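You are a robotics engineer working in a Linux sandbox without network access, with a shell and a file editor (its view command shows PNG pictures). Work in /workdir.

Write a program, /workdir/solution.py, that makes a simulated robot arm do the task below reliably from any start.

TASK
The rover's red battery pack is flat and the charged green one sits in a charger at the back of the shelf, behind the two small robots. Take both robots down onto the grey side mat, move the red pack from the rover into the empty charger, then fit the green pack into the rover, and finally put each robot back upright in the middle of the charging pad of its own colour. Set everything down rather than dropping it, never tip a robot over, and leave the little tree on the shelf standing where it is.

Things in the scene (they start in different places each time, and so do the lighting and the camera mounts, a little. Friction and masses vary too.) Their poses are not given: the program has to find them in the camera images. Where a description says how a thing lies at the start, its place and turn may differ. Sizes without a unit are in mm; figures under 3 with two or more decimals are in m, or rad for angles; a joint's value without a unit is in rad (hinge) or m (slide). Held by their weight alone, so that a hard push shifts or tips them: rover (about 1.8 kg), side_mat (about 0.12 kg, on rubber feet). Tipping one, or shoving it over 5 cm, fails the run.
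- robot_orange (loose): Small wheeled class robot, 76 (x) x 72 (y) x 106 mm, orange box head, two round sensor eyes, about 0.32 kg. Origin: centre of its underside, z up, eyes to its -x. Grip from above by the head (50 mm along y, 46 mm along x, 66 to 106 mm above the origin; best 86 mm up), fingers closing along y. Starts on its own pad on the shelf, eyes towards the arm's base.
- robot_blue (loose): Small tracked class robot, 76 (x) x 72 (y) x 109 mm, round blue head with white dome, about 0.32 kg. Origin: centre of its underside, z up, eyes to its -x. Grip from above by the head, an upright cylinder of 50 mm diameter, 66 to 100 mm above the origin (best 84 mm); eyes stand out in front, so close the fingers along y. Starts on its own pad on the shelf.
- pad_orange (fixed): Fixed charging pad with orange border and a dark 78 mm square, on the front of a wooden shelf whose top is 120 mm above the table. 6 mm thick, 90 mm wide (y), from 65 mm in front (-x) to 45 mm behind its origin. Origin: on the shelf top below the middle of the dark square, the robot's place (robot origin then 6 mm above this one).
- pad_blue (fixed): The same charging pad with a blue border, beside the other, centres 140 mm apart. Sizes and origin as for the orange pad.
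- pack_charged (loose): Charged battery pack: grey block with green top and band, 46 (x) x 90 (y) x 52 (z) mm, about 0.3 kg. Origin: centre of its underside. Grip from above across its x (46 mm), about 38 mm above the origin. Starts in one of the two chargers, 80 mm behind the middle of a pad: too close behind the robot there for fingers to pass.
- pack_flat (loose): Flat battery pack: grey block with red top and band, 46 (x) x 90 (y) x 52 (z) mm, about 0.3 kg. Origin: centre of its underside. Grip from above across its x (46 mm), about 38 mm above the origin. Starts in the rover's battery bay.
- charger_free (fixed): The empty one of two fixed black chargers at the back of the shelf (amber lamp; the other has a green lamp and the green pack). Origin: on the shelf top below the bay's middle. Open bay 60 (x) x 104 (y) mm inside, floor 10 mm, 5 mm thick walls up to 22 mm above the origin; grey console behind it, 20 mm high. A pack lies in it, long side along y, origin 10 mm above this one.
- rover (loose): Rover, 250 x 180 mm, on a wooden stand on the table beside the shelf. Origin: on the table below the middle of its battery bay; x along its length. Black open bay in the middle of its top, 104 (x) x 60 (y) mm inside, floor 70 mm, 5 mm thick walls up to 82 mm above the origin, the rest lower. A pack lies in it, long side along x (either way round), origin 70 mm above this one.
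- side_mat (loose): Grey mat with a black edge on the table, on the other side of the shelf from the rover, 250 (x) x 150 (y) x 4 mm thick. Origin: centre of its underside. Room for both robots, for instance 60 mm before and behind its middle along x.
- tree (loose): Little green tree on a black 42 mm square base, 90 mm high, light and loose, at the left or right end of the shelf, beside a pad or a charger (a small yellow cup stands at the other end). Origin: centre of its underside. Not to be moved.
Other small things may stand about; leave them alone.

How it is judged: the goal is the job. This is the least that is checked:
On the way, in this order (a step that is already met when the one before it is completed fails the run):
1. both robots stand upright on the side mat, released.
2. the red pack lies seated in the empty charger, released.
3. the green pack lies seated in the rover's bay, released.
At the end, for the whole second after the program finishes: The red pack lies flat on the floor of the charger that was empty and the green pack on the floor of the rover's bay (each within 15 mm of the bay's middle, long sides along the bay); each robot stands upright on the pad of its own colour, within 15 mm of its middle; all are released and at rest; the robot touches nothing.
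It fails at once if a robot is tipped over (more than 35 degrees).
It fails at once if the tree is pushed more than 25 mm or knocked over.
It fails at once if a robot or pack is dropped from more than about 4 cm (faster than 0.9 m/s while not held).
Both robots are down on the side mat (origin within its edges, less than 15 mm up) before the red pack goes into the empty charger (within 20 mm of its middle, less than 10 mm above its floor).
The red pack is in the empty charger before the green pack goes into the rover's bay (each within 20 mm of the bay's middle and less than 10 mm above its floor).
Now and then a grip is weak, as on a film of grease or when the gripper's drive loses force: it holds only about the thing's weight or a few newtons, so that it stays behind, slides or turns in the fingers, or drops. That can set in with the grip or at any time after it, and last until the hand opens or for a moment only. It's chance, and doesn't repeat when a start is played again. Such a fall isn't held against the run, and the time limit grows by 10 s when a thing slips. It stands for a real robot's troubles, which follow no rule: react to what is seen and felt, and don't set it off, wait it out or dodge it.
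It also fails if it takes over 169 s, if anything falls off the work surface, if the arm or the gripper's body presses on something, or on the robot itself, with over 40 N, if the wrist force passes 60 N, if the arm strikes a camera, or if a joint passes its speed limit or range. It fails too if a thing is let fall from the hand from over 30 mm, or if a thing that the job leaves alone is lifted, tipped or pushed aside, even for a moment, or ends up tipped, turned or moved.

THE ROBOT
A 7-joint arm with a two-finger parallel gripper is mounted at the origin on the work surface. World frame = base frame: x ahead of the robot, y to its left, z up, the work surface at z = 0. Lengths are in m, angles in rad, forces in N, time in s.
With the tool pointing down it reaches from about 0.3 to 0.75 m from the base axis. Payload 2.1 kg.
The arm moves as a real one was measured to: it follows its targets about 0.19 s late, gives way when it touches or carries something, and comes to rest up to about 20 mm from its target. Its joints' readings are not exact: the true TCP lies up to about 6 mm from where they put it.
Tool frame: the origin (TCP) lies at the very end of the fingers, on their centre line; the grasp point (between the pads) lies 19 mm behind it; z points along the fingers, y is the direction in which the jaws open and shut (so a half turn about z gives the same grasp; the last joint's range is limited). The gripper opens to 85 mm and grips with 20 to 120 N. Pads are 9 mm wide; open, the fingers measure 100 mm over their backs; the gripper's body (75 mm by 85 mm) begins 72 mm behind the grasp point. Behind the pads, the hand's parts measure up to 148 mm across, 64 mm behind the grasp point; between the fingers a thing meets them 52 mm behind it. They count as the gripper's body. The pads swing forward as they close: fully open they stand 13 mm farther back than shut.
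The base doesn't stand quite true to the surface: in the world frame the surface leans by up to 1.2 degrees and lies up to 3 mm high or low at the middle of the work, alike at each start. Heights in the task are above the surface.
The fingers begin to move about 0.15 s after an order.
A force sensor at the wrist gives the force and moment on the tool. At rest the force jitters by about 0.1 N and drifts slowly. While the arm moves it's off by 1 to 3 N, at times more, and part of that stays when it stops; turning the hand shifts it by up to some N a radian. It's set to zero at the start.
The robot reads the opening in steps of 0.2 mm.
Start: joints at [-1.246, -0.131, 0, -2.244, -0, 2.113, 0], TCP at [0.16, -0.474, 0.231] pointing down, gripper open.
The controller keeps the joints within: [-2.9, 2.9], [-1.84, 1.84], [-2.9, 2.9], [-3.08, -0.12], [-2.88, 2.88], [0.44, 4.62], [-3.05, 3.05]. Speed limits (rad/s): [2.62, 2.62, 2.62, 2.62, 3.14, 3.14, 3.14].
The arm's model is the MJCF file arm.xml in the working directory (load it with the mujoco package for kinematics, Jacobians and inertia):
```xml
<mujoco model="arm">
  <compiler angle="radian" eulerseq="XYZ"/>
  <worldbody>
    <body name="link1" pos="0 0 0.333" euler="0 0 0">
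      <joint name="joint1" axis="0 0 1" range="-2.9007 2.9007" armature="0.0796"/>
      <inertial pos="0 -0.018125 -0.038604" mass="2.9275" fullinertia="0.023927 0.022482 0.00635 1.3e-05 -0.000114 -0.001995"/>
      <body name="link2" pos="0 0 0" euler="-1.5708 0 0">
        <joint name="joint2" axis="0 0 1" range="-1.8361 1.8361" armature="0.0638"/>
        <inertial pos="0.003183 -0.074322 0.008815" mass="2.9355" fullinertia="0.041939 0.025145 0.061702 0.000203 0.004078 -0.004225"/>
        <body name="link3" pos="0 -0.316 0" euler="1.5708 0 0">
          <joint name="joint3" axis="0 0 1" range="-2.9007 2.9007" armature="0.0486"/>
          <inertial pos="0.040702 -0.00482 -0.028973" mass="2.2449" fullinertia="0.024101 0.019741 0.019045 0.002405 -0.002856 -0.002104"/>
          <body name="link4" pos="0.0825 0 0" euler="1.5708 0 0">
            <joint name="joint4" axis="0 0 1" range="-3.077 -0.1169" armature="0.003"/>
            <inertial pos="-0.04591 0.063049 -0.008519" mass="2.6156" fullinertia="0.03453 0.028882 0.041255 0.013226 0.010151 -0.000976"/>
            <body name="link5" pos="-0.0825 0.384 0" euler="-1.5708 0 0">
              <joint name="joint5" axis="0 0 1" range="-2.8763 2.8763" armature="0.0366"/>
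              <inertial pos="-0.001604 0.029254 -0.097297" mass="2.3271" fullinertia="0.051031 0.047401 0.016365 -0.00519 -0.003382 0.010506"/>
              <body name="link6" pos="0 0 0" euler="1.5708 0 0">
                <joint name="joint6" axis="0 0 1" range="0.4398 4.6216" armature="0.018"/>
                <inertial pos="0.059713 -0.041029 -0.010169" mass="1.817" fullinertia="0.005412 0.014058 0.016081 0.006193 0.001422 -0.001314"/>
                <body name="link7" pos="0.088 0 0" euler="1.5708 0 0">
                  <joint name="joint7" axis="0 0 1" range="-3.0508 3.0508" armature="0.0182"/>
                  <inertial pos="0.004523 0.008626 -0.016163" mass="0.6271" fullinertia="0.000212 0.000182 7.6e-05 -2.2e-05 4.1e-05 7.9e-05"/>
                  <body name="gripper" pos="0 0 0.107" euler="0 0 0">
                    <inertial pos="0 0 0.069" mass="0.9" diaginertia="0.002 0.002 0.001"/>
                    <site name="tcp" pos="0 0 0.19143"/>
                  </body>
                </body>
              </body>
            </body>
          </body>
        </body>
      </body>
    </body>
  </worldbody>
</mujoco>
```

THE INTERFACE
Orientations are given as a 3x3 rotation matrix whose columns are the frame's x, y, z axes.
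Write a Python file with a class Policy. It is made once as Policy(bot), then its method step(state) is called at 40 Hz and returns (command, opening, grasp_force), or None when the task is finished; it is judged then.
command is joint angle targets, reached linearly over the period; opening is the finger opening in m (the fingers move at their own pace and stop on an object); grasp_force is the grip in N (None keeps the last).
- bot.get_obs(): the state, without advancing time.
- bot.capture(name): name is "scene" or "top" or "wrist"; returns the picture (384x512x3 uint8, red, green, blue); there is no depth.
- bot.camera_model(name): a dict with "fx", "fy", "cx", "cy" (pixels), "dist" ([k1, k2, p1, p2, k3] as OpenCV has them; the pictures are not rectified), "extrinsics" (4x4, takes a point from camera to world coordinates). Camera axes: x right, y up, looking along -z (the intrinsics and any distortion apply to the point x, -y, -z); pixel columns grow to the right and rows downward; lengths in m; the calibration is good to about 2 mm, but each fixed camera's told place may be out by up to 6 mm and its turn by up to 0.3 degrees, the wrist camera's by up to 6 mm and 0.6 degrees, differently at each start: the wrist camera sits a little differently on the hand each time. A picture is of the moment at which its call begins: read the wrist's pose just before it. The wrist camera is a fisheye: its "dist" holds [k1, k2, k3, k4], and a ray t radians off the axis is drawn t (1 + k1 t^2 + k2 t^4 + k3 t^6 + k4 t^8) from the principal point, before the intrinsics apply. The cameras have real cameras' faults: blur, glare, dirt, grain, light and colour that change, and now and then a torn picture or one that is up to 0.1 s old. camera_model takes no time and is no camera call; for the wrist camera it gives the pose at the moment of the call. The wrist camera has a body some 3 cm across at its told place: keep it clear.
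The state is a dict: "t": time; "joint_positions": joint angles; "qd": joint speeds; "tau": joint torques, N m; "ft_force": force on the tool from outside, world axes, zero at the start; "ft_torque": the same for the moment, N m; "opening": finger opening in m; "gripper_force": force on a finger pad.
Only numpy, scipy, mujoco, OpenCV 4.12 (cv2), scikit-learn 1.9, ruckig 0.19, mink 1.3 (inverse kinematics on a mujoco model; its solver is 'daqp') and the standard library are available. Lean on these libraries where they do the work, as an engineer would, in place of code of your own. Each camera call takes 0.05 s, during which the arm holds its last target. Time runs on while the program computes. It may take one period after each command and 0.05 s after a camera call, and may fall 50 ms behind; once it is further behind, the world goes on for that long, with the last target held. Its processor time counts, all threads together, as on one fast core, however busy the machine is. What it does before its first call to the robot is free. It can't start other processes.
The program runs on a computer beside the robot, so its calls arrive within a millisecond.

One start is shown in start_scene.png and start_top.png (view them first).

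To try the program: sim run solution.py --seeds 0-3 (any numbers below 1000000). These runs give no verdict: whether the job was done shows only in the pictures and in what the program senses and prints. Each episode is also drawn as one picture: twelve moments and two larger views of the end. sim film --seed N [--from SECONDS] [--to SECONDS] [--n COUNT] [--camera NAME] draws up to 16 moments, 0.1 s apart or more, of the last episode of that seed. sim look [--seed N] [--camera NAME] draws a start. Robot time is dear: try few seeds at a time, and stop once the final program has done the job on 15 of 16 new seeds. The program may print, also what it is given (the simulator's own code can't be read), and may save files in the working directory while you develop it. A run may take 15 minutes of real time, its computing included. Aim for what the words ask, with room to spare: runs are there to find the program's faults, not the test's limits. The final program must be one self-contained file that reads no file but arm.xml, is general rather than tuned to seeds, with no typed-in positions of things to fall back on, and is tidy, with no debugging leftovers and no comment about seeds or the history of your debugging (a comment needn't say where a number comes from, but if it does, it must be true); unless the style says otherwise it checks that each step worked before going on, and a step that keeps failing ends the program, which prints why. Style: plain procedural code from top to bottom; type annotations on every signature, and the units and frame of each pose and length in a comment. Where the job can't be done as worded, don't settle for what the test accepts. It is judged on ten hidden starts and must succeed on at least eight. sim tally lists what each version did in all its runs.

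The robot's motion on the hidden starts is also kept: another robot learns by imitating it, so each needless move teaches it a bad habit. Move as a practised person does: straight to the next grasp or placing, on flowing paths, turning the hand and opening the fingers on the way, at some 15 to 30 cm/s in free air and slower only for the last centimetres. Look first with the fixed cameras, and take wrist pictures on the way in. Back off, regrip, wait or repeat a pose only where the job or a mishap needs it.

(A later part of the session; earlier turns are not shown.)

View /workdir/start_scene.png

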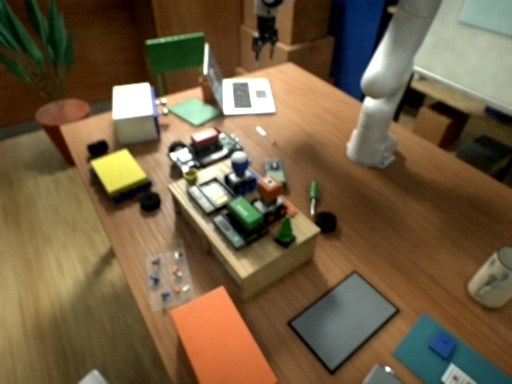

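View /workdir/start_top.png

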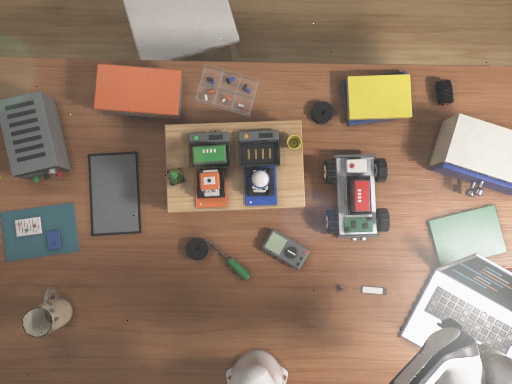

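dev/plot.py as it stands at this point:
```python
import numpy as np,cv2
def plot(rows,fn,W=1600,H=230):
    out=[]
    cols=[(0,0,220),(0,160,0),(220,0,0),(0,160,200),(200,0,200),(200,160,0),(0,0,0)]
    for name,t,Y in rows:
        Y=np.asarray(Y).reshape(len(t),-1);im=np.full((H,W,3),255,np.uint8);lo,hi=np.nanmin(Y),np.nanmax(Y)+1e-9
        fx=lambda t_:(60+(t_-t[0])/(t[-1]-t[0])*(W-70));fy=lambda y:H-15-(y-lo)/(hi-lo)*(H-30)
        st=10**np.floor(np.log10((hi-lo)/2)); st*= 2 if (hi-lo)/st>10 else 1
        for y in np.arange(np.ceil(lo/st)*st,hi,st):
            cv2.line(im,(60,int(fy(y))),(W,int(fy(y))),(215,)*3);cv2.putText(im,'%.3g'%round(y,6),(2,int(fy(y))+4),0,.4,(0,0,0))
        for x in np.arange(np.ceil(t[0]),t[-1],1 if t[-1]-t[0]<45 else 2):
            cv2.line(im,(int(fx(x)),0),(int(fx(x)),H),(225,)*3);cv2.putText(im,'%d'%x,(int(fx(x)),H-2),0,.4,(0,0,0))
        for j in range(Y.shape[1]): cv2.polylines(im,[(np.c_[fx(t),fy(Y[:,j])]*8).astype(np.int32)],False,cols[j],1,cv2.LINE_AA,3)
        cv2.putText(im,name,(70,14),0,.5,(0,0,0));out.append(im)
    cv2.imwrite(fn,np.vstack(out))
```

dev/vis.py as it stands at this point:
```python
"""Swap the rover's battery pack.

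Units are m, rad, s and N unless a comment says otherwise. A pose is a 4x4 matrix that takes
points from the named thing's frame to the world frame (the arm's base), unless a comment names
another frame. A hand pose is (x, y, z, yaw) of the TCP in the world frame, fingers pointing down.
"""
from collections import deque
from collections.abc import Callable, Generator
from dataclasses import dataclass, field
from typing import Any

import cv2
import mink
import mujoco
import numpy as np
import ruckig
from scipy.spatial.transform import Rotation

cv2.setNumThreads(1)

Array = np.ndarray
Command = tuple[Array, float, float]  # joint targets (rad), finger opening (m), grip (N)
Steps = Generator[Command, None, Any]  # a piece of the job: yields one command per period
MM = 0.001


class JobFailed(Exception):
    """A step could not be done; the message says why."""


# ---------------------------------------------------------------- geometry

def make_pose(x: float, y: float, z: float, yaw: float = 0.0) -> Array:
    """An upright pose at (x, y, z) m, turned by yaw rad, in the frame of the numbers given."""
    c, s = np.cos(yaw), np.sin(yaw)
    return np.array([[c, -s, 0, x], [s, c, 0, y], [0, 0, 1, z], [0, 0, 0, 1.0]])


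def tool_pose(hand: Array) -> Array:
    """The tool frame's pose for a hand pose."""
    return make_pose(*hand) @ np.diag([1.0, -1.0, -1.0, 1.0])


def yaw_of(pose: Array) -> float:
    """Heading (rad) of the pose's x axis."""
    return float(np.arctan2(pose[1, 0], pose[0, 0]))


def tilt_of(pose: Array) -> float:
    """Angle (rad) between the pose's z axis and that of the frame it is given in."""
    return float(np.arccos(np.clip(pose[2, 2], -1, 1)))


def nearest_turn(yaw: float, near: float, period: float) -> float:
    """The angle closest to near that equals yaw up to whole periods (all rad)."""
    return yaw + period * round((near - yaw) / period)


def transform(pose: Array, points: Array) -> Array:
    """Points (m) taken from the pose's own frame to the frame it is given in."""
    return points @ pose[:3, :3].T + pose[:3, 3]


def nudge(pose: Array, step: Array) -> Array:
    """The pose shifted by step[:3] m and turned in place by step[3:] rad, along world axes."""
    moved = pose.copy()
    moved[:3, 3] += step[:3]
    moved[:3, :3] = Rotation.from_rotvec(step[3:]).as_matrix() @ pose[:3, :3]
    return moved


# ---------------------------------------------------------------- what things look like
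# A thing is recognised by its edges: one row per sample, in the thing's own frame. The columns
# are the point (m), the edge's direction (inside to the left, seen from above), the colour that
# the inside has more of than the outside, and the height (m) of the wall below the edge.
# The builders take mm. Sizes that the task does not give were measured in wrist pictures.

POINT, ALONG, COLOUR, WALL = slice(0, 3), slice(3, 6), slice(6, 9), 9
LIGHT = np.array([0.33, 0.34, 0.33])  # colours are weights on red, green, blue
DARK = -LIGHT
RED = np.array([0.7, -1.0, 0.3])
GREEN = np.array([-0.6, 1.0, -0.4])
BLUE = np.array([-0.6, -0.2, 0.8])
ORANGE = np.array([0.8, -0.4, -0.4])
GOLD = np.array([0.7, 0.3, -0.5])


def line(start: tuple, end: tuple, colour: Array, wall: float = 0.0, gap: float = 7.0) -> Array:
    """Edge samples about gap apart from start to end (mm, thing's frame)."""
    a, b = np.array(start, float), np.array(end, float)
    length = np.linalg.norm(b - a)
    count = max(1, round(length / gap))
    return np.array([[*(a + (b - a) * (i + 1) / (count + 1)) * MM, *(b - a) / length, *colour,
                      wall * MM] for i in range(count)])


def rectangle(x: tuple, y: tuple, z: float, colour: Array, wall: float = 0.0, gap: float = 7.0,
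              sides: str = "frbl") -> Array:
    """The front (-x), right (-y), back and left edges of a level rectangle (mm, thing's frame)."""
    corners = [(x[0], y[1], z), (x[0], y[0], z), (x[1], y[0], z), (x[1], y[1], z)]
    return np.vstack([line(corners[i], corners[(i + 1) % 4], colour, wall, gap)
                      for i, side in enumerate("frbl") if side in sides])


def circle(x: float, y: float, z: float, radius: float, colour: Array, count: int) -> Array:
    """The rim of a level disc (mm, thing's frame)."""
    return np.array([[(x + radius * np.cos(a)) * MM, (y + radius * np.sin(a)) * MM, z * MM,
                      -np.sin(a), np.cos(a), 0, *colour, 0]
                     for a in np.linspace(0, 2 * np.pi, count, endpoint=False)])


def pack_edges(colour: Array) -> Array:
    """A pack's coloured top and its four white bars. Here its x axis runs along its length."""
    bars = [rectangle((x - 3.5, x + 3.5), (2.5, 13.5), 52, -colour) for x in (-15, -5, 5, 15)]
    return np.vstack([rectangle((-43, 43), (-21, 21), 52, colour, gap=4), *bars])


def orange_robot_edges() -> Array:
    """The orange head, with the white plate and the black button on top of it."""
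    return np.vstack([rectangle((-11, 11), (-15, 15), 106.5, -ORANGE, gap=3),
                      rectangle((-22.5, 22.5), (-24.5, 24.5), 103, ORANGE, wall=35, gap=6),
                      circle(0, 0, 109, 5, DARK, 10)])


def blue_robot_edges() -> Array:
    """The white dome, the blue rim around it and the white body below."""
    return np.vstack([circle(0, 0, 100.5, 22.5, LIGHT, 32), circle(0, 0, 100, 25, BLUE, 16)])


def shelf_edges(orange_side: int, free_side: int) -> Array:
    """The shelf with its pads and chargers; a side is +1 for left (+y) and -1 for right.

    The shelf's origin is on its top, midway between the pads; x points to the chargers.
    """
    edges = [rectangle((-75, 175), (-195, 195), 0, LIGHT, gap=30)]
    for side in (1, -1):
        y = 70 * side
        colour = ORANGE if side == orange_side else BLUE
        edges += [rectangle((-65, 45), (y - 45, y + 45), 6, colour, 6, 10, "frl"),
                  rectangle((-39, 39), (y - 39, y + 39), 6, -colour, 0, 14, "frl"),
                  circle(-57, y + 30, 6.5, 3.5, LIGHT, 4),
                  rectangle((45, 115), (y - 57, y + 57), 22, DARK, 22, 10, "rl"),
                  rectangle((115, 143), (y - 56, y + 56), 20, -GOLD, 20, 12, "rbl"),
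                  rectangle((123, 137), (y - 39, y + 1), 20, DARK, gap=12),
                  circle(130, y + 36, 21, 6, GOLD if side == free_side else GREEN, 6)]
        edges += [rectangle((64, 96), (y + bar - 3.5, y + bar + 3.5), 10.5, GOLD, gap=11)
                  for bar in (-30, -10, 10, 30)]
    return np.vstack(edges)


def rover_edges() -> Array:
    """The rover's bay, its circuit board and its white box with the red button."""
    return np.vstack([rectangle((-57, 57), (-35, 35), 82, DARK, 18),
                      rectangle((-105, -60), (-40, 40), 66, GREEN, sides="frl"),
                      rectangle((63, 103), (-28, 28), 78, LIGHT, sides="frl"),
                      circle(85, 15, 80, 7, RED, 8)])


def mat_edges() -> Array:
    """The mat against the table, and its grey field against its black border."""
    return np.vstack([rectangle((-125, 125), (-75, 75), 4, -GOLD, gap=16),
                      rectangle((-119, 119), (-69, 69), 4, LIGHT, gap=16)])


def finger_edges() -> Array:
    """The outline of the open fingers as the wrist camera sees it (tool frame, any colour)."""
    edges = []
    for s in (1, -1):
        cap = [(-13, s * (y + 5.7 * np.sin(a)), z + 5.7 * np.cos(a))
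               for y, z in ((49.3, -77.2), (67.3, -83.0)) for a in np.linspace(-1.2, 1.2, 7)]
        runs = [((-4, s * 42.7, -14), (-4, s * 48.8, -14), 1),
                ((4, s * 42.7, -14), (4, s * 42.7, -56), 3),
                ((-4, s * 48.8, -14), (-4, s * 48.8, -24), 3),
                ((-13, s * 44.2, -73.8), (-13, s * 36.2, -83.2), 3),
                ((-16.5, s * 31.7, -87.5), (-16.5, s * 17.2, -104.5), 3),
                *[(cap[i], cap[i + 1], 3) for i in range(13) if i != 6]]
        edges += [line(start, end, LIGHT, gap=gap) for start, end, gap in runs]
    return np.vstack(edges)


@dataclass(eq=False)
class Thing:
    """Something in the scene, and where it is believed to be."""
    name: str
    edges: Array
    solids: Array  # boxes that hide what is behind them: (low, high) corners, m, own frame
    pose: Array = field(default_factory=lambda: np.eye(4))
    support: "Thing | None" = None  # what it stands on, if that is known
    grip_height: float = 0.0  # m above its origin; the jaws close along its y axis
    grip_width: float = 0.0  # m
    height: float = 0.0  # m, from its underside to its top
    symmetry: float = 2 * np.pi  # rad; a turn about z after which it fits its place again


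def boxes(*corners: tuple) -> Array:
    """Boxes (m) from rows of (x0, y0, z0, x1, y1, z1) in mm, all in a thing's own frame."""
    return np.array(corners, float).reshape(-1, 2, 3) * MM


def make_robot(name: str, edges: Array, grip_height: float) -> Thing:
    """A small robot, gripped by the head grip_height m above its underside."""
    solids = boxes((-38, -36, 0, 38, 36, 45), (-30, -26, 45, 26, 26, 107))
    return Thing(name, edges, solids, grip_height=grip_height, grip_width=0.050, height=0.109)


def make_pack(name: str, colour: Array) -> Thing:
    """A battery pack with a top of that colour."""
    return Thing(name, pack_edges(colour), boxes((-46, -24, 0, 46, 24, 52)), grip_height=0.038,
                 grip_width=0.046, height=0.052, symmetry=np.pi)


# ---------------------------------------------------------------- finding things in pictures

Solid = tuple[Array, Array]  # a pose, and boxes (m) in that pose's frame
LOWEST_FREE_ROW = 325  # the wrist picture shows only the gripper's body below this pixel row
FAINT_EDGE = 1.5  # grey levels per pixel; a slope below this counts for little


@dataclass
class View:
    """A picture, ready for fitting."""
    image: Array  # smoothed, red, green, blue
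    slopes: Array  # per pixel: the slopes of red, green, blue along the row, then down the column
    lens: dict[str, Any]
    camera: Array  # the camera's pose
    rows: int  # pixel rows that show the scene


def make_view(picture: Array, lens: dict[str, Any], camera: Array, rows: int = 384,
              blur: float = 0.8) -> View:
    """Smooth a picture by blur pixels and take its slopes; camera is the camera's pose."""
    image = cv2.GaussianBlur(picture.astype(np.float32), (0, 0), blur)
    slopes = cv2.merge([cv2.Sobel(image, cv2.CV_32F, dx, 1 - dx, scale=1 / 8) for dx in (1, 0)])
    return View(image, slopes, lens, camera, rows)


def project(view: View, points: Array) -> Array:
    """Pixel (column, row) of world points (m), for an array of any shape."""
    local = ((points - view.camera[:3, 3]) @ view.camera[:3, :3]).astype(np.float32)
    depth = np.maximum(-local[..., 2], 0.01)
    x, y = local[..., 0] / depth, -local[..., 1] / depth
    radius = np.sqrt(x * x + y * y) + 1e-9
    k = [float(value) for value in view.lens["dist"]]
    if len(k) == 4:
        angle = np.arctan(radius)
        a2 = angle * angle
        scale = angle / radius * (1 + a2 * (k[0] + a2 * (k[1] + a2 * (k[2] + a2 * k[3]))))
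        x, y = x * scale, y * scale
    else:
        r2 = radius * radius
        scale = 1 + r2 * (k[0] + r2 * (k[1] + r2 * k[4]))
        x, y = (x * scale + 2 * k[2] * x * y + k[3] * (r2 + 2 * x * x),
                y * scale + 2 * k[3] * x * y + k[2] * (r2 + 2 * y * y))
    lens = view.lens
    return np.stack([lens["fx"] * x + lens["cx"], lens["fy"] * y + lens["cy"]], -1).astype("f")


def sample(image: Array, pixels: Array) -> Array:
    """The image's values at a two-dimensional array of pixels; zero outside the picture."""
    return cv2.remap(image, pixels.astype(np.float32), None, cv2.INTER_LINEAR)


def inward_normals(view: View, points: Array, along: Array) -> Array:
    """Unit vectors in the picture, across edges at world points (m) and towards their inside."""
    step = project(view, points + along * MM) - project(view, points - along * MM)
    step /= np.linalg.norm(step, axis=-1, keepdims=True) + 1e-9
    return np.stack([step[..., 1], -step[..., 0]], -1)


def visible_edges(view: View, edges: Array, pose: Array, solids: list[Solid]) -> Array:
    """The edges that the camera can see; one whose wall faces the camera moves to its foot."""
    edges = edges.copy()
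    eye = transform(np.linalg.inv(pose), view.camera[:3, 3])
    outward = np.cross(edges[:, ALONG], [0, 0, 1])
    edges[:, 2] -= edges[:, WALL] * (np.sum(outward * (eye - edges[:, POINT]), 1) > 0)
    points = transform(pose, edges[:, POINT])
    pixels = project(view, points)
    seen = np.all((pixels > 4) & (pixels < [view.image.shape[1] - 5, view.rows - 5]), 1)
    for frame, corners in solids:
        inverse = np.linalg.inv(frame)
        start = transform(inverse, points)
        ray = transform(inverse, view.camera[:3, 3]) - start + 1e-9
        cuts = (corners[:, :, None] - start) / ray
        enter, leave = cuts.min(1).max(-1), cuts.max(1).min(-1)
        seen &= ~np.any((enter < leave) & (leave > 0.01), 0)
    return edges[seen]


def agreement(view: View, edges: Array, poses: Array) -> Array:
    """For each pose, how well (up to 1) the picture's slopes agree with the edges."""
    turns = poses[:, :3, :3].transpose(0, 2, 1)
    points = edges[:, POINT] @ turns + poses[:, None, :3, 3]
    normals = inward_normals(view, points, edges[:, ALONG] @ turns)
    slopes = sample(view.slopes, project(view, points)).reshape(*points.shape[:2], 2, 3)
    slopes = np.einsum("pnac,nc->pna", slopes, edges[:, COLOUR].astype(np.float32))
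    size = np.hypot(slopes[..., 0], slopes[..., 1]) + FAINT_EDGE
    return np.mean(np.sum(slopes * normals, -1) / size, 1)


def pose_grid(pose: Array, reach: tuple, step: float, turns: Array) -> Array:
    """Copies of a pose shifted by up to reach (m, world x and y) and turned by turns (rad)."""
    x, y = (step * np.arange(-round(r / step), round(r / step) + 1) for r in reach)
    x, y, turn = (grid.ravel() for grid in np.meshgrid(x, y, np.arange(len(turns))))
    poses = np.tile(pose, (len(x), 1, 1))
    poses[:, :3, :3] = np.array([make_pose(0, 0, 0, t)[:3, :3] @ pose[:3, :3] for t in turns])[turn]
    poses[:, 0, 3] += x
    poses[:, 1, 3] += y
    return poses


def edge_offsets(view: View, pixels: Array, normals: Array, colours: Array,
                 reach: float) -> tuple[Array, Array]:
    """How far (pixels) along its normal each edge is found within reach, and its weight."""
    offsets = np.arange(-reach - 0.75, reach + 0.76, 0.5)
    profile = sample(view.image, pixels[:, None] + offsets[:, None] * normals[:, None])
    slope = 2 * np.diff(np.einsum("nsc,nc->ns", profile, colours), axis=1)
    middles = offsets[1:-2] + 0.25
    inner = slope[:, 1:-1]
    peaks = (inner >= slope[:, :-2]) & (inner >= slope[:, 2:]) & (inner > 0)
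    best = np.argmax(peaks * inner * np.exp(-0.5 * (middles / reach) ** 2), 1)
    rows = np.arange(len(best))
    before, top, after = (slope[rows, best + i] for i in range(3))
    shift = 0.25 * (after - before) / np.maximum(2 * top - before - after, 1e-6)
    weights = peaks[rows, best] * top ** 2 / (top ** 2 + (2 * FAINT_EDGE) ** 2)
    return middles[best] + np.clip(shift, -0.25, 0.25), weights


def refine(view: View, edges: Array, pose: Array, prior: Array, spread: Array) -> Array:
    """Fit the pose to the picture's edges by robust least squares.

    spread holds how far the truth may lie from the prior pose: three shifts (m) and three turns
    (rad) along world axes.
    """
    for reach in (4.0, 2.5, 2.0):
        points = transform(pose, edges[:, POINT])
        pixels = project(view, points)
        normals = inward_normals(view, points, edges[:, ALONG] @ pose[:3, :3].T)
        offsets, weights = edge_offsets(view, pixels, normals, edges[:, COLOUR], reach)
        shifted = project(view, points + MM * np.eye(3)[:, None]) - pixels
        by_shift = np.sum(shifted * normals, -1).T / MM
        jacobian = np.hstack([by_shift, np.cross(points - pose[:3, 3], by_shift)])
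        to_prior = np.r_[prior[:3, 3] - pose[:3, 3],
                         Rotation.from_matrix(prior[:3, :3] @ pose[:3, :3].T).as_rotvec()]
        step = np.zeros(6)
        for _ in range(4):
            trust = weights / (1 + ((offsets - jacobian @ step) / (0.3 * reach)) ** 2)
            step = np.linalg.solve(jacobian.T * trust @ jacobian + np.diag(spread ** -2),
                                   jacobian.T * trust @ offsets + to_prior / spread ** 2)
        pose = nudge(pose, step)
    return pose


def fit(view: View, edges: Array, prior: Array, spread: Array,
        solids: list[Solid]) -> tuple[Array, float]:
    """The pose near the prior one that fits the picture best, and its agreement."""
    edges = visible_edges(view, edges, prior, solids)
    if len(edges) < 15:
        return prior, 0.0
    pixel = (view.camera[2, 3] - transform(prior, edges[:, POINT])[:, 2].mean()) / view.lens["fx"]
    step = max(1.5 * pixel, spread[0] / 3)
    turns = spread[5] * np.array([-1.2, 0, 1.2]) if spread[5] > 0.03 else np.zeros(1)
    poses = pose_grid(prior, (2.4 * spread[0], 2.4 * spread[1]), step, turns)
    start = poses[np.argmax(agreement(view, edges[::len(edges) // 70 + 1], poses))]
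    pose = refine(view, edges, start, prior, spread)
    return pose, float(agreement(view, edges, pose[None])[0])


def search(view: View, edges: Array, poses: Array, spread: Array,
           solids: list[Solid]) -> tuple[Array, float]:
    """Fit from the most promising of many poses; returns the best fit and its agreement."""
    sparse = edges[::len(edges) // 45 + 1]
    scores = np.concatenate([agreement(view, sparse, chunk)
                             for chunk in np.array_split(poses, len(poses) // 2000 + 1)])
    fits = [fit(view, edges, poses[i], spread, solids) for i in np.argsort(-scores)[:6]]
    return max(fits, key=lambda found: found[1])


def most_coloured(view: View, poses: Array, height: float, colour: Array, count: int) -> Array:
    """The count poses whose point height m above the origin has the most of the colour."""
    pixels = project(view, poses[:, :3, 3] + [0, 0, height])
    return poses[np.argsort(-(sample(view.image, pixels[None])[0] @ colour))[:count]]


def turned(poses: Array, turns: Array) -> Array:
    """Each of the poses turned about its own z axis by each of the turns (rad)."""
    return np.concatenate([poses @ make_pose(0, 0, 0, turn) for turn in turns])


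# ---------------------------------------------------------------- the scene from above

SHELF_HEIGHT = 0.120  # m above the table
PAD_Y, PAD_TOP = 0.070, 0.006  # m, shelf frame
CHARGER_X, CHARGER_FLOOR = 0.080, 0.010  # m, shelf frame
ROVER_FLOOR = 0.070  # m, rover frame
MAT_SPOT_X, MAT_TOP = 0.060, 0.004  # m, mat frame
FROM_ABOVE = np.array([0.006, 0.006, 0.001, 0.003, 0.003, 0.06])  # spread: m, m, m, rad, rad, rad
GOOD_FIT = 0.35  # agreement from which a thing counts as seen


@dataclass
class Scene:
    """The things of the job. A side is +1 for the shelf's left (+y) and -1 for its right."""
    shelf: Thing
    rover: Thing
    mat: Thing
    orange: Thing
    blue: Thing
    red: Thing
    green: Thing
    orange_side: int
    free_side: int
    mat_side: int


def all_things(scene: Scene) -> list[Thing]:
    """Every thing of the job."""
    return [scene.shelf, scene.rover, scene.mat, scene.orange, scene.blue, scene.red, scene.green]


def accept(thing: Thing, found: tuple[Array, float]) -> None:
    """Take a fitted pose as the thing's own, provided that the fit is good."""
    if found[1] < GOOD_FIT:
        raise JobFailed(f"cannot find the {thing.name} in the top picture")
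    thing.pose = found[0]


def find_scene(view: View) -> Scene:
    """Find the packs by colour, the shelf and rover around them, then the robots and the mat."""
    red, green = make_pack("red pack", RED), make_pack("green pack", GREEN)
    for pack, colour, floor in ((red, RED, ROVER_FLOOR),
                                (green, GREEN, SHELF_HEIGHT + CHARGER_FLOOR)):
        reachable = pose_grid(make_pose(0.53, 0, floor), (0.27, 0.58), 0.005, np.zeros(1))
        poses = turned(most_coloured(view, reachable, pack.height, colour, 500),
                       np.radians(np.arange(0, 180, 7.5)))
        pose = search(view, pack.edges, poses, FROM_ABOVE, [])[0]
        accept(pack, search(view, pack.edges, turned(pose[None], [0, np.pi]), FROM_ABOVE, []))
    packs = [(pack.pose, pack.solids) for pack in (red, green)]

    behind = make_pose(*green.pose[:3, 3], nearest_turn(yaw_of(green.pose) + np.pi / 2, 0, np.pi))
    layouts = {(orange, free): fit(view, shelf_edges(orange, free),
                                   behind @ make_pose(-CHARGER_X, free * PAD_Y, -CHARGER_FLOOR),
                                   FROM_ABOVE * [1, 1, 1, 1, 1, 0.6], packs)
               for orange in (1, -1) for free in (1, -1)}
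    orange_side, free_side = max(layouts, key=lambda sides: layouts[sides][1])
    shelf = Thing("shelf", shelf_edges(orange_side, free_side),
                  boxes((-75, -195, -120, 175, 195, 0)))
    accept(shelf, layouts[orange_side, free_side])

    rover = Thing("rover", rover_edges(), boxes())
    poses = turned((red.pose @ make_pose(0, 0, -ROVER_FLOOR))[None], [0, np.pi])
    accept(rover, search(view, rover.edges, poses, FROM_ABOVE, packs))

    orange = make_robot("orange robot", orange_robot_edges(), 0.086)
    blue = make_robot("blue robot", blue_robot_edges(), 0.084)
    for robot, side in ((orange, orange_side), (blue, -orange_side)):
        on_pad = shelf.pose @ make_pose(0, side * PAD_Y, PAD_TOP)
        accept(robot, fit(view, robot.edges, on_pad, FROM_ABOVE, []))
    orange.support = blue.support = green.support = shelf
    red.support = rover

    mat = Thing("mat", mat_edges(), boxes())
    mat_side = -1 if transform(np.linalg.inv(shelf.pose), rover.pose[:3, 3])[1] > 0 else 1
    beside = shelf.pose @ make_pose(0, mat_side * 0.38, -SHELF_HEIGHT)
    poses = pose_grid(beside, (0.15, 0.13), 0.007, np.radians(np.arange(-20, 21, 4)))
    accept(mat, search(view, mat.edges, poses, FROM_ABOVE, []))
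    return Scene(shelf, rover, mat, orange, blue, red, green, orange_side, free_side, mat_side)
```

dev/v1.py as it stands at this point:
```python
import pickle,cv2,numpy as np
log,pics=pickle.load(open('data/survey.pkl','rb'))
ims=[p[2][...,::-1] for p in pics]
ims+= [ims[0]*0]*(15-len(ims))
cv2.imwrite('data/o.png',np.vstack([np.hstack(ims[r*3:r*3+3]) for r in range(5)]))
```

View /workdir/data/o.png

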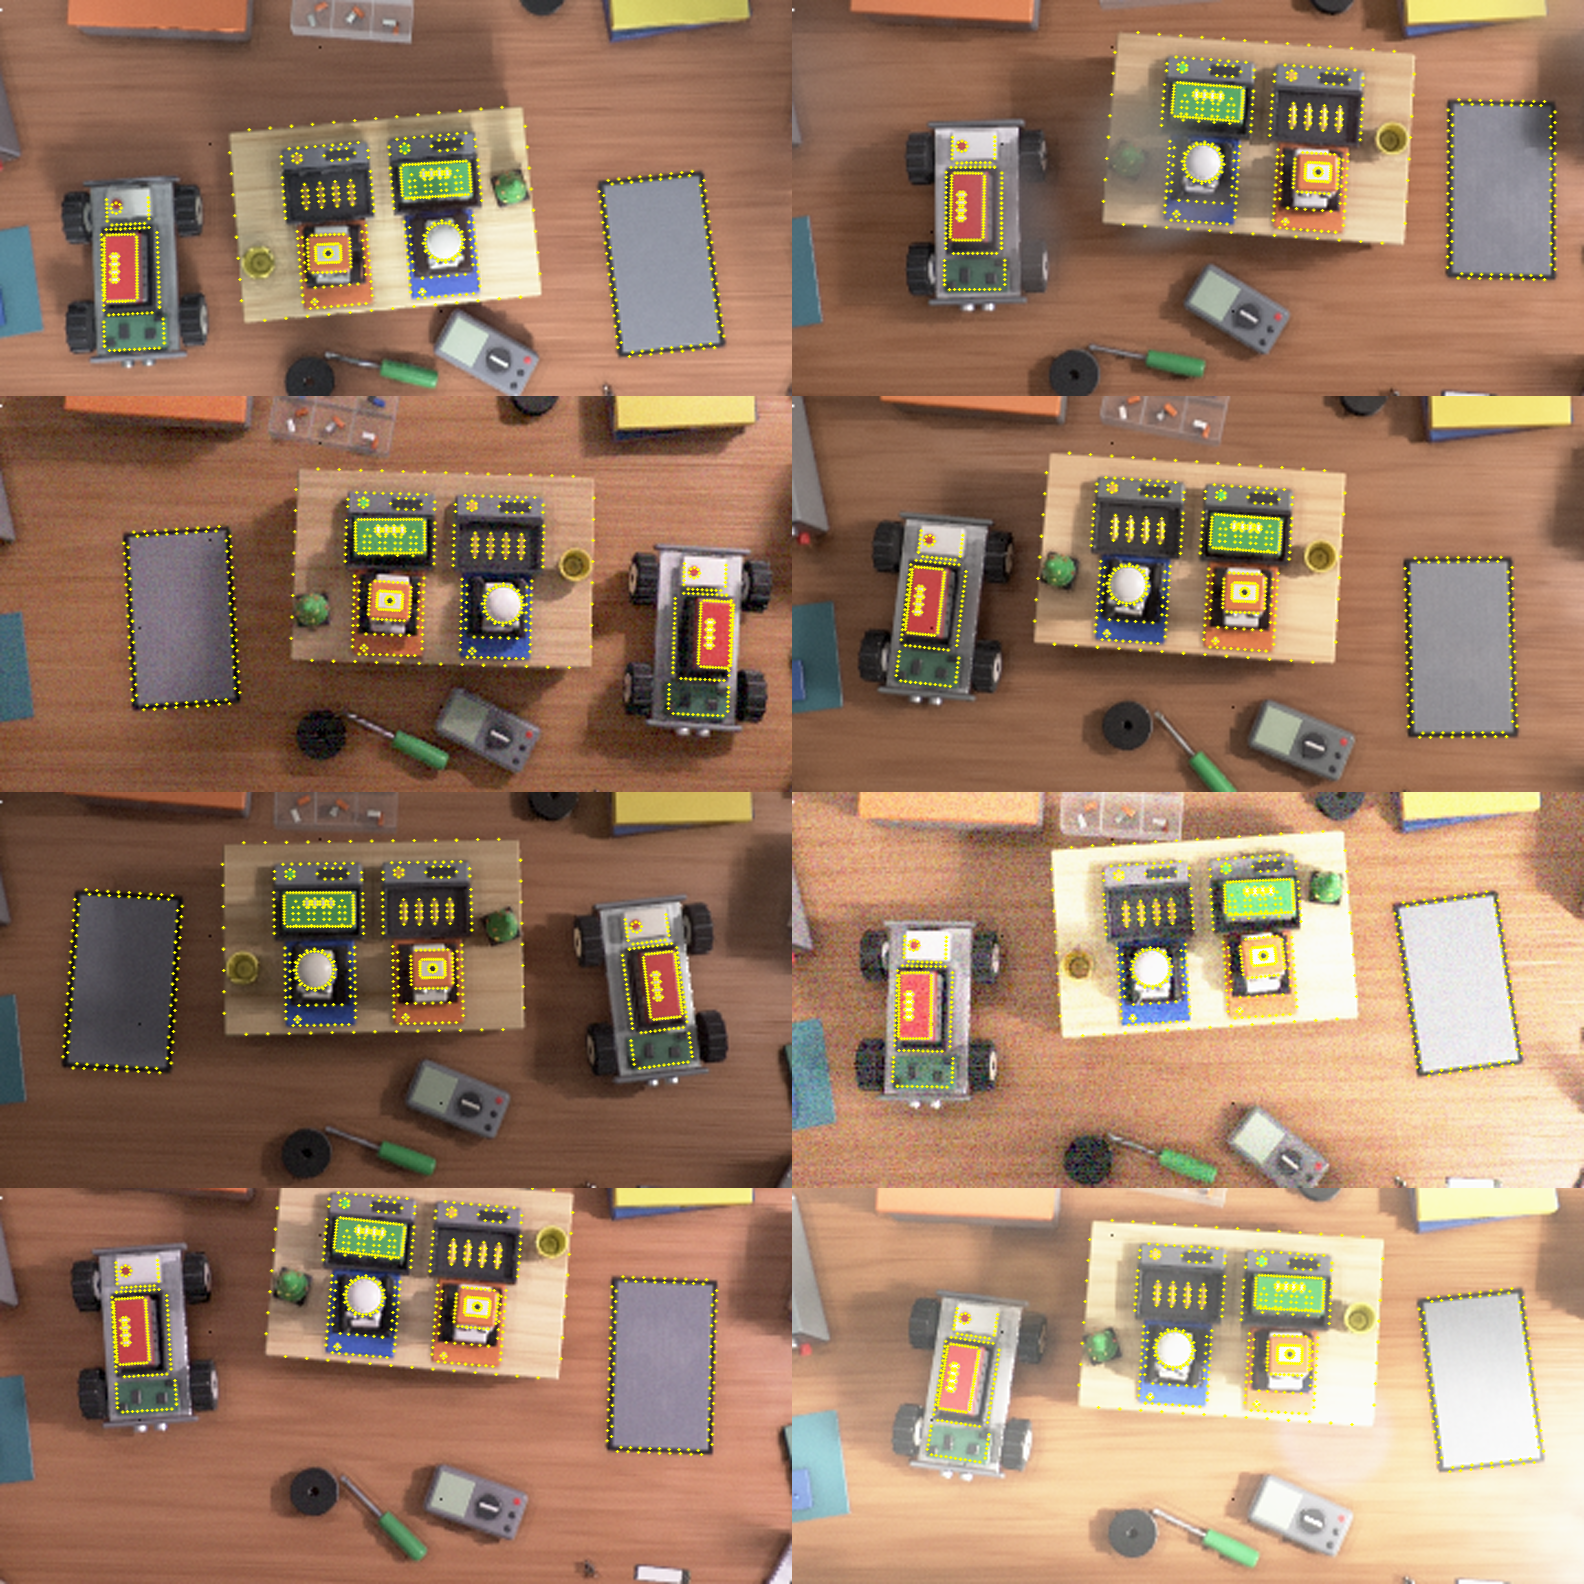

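```bash
cd /workdir; python - <<'E'
s=open('dev/vis.py').read()
a=s.index('def finger_edges');b=s.index('@dataclass(eq=False)')
s=s[:a]+'''def finger_edges() -> Array:
    """The outline of the open fingers against the table, from the wrist camera (tool frame)."""
    outlines = [[(-16.5, 17.2, -104.5), (-16.5, 31.7, -87.5)],
                [(-13, 36.2, -83.2), (-13, 44.2, -73.8)],
                [(4, 42.7, -56), (4, 42.7, -14)],
                [(-4, 42.7, -14), (-4, 48.8, -14), (-4, 48.8, -24)]]
    outlines += [[(-13, y + 5.7 * np.sin(a), z + 5.7 * np.cos(a)) for a in np.linspace(-1, 1.2, 7)]
                 for y, z in ((49.3, -77.2), (67.3, -83.0))]
    outlines += [[(x, -y, z) for x, y, z in reversed(outline)] for outline in outlines]
    return np.vstack([line(start, end, -GOLD + 0.3 * DARK, gap=2.5) for outline in outlines
                      for start, end in zip(outline, outline[1:])])


'''+s[b:]
s=s.replace('''    pixel = (view.camera[2, 3] - transform(prior, edges[:, POINT])[:, 2].mean()) / view.lens["fx"]
    step = max(1.5 * pixel, spread[0] / 3)
''','''    distance = np.linalg.norm(view.camera[:3, 3] - transform(prior, edges[:, POINT].mean(0)))
    step = min(0.003, 2.5 * distance / view.lens["fx"])
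''')
open('dev/vis.py','w').write(s)
E
cat > dev/mot.py <<'E'

# ---------------------------------------------------------------- driving the arm
# The arm behaves as springs and dampers, in its joints and at its flange, pulling against dry
# friction. The figures were fitted to a recorded run (joint 5 did not move in it).

PERIOD = 0.025  # s
DELAY = 0.095  # s from a command until the springs feel it
JOINT_STIFFNESS = np.diag([40.0, 30, 50, 24, 35, 24, 8])  # N m/rad
JOINT_DAMPING = np.diag([5.5, 6.8, 5, 5.4, 3, 2.4, 0.9])  # N m s/rad
FLANGE_STIFFNESS = np.diag([390.0] * 3 + [15.0] * 3)  # N/m, N m/rad
FLANGE_DAMPING = np.diag([35.0] * 3 + [2.0] * 3)  # N s/m, N m s/rad
FRICTION = np.array([0.93, 1.15, 0.75, 0.93, 0.6, 0.69, 0.49])  # N m
SAG = np.array([-0.5, -1.9, 0.35, 1.05, 0, -0.1, 0])  # N m that the springs must hold at rest

CRUISE, CLIMB, TURN_RATE = 0.27, 0.22, 1.3  # m/s level, m/s vertical, rad/s
OPEN, GRIP_FORCE = 0.085, 60.0  # m, N
GRASP_POINT = 0.019  # m behind the TCP
WEIGHT = 3.0  # N, about that of a robot or a pack

MODEL = mujoco.MjModel.from_xml_path("arm.xml")
READINGS = mink.Configuration(MODEL)
REACH_TASK = mink.FrameTask("tcp", "site", position_cost=1.0, orientation_cost=1.0)
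ELBOW_TASK = mink.PostureTask(MODEL, cost=[0, 0, 0.05, 0, 0, 0, 0])
ELBOW_TASK.set_target(np.zeros(7))
JOINT_LIMITS = [mink.ConfigurationLimit(MODEL, min_distance_from_limits=0.1)]


@dataclass
class Arm:
    """The arm's reference motion, and what it holds and last sensed."""
    bot: Any
    state: dict[str, Any]
    level: ruckig.InputParameter  # the hand's x, y (m, world) and yaw (rad)
    vertical: ruckig.InputParameter  # the TCP's z (m, world)
    joints: mink.Configuration  # joint angles of the reference
    history: deque  # recent (time s, joint angles rad, joint speeds rad/s) of the reference
    trim: Array  # N m, the integral term
    lens: dict[str, Any]  # of the wrist camera
    mount: Array  # the wrist camera's pose in the tool frame
    opening: float = OPEN  # m, as ordered
    touching: bool = False  # the integral term rests while the hand may be in contact
    held: Thing | None = None
    in_hand: Array = field(default_factory=lambda: np.eye(4))  # held thing's pose, tool frame
    pictured: float = 0.0  # s, when the last wrist picture was taken


def sensed_tool(state: dict[str, Any]) -> Array:
    """The tool's pose according to the joint readings."""
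    READINGS.update(state["joint_positions"])
    return READINGS.get_transform_frame_to_world("tcp", "site").as_matrix()


def make_profile(position: list, speed: list, acceleration: list) -> ruckig.InputParameter:
    """A jerk-limited motion that rests at position, with limits per axis (m or rad, and s)."""
    profile = ruckig.InputParameter(len(position))
    profile.current_position = profile.target_position = position
    profile.max_velocity, profile.max_acceleration = speed, acceleration
    profile.max_jerk = [6 * limit for limit in acceleration]
    profile.synchronization = ruckig.Synchronization.Phase
    return profile


def vertical_profile(z: float) -> ruckig.InputParameter:
    """The TCP's up-and-down motion, at rest at z (m, world)."""
    return make_profile([z], [CLIMB], [0.8])


def trajectory_of(profile: ruckig.InputParameter) -> ruckig.Trajectory:
    """The profile's way from its present state to its target."""
    trajectory = ruckig.Trajectory(profile.degrees_of_freedom)
    ruckig.Ruckig(profile.degrees_of_freedom).calculate(profile, trajectory)
    return trajectory


def make_arm(bot: Any) -> Arm:
    """Start the reference where the arm stands."""
    state, lens = bot.get_obs(), bot.camera_model("wrist")
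    tool = sensed_tool(state)
    level = make_profile([*tool[:2, 3], yaw_of(tool)], [CRUISE, CRUISE, TURN_RATE], [0.55, 0.55, 3])
    history = deque([(state["t"] - PERIOD, state["joint_positions"], np.zeros(7))], maxlen=10)
    return Arm(bot, state, level, vertical_profile(tool[2, 3]),
               mink.Configuration(MODEL, state["joint_positions"]), history, SAG.copy(), lens,
               np.linalg.inv(tool) @ lens["extrinsics"])


def reference(arm: Arm) -> Array:
    """The hand pose that the reference has reached."""
    x, y, yaw = arm.level.current_position
    return np.array([x, y, arm.vertical.current_position[0], yaw])


def joint_command(arm: Arm, speed: Array, acceleration: Array) -> Array:
    """Joint targets (rad) that make the soft arm follow the reference (rad/s, rad/s^2)."""
    times, angles, _ = (np.array(column) for column in zip(*arm.history))
    due = np.array([np.interp(arm.state["t"] - DELAY, times, joint) for joint in angles.T])
    error = due - arm.state["joint_positions"]
    jacobian = np.zeros((6, 7))
    mujoco.mj_jacBody(MODEL, arm.joints.data, jacobian[:3], jacobian[3:], MODEL.body("gripper").id)
    stiffness = JOINT_STIFFNESS + jacobian.T @ FLANGE_STIFFNESS @ jacobian
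    damping = JOINT_DAMPING + jacobian.T @ FLANGE_DAMPING @ jacobian
    if not arm.touching:
        arm.trim = np.clip(arm.trim + 1.5 * PERIOD * stiffness @ error, SAG - 2.5, SAG + 2.5)
    torque = (arm.joints.get_inertia_matrix() @ acceleration + damping @ speed + arm.trim
              + 0.85 * FRICTION * np.tanh((speed + 4 * error) / 0.015)
              + (WEIGHT * jacobian[2] if arm.held else 0))
    return arm.joints.q + 0.6 * error + np.linalg.solve(stiffness, torque)


def tick(arm: Arm) -> Steps:
    """Advance the reference by the time gone by and send one command."""
    arm.state = arm.bot.get_obs()
    then, angles, speed = arm.history[-1]
    elapsed = float(np.clip(arm.state["t"] - then, PERIOD, 4 * PERIOD))
    for profile in (arm.level, arm.vertical):
        (profile.current_position, profile.current_velocity,
         profile.current_acceleration) = trajectory_of(profile).at_time(elapsed)
    REACH_TASK.set_target(mink.SE3.from_matrix(tool_pose(reference(arm))))
    for _ in range(2):
        step = mink.solve_ik(arm.joints, [REACH_TASK, ELBOW_TASK], 1.0, "daqp", 1e-5,
                             limits=JOINT_LIMITS)
        arm.joints.integrate_inplace(step, 1.0)
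    new_speed = (arm.joints.q - angles) / elapsed
    arm.history.append((arm.state["t"], arm.joints.q, new_speed))
    acceleration = np.clip((new_speed - speed) / max(elapsed, 2 * PERIOD), -4, 4)
    yield joint_command(arm, new_speed, acceleration), arm.opening, GRIP_FORCE
    arm.state = arm.bot.get_obs()


def head_for(arm: Arm, hand: Array) -> None:
    """Make the level motion run straight to a hand pose's x, y and yaw."""
    arm.level.target_position = [hand[0], hand[1], hand[3]]


def climb_to(arm: Arm, z: float, speed: float = CLIMB) -> None:
    """Make the TCP rise or sink to z (m, world) at up to speed (m/s)."""
    arm.vertical.target_position, arm.vertical.max_velocity = [z], [speed]
E
cat > dev/sur.py <<'E'
import numpy as np,mujoco,time
from plot import plot
src=open('dev/vis.py').read()+open('dev/mot.py').read()
class Bot:
    def __init__(s,fs=1,ks=1,delay=.07):
        s.m=mujoco.MjModel.from_xml_path('arm.xml');s.m.opt.timestep=.001;s.m.opt.gravity[:]=0;s.m.opt.noslip_iterations=3
        s.m.dof_frictionloss[:]=np.array([.93,1.15,.75,.93,.6,.69,.49])*fs;s.d=mujoco.MjData(s.m);s.d.qpos[:]=[-1.246,-.131,0,-2.244,0,2.113,0]
        s.T=[0];s.C=[s.d.qpos.copy()];s.ks=ks;s.delay=delay;s.log=[]
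    def get_obs(s): return dict(t=s.d.time,joint_positions=s.d.qpos.copy())
    def camera_model(s,n): return dict(extrinsics=np.eye(4))
    def adv(s,c,dt):
        s.T.append(s.d.time+dt);s.C.append(c);C=np.array(s.C[-12:])
        for i in range(round(dt/.001)):
            c=np.array([np.interp(s.d.time-s.delay,s.T[-12:],x) for x in C.T]);J=np.zeros((6,7));mujoco.mj_jacBody(s.m,s.d,J[:3],J[3:],8)
            K=np.diag([40,30,50,24,35,24,8.])+J.T@np.diag([390]*3+[15]*3)@J;D=np.diag([5.5,6.8,5,5.4,3,2.4,.9])+J.T@np.diag([35]*3+[2]*3)@J
            s.d.qfrc_applied[:]=s.ks*(K@(c-s.d.qpos)-D@s.d.qvel)-np.array([-.5,-1.9,.35,1.05,0,-.1,0])*1.15;mujoco.mj_step(s.m,s.d)
def run(src,**kw):
    import types,sys;m=types.ModuleType('S');sys.modules['S']=m;exec(src,m.__dict__);S=m
    b=Bot(**kw);a=S.make_arm(b);L=[];tt=0
    for g,T in [((.55,-.1,.27,0),3),((.553,-.098,.19,0),1.2),((.553,-.098,.3,0),.9),((.5,.35,.3,0),2.3),((.502,.347,.1,0),1.8),((.5,.35,.25,0),1),((.65,0,.25,1.57),2.3),((.652,.002,.15,1.57),1.5)]:
        S.head_for(a,g);S.climb_to(a,g[2]);t0=b.d.time;k=0
        while b.d.time<t0+T:
            t=time.process_time();c=next(S.tick(a));tt+=time.process_time()-t;tr=b.d.time;b.adv(c[0],.025);k+=1
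            if k%7==0:b.adv(c[0],.05)
            P=S.sensed_tool(b.get_obs());L.append(np.r_[tr,S.reference(a),b.d.time,P[:3,3],S.yaw_of(P),P[:2,2]])
    L=np.array(L);e=L[:,6:10]-np.stack([np.interp(L[:,5]-.095,L[:,0],L[:,1+j]) for j in range(4)],1)
    print(tt/len(L));return L[:,5],np.c_[e[:,:3]*1e3,e[:,3]*100,L[:,10:]*100]
if __name__=='__main__':
    plot([(str(kw),*run(src,**kw)) for kw in [{},dict(fs=.7),dict(fs=1.3),dict(ks=1.2,delay=.1),dict(ks=.8,delay=.05)]],'data/o.png')
E
python dev/sur.py
```

View /workdir/data/o.png

```text
0.0004504175896860891
0.0004435846322869994
0.000370341246636773
0.00048104603139014006
0.00040556795515694335
```

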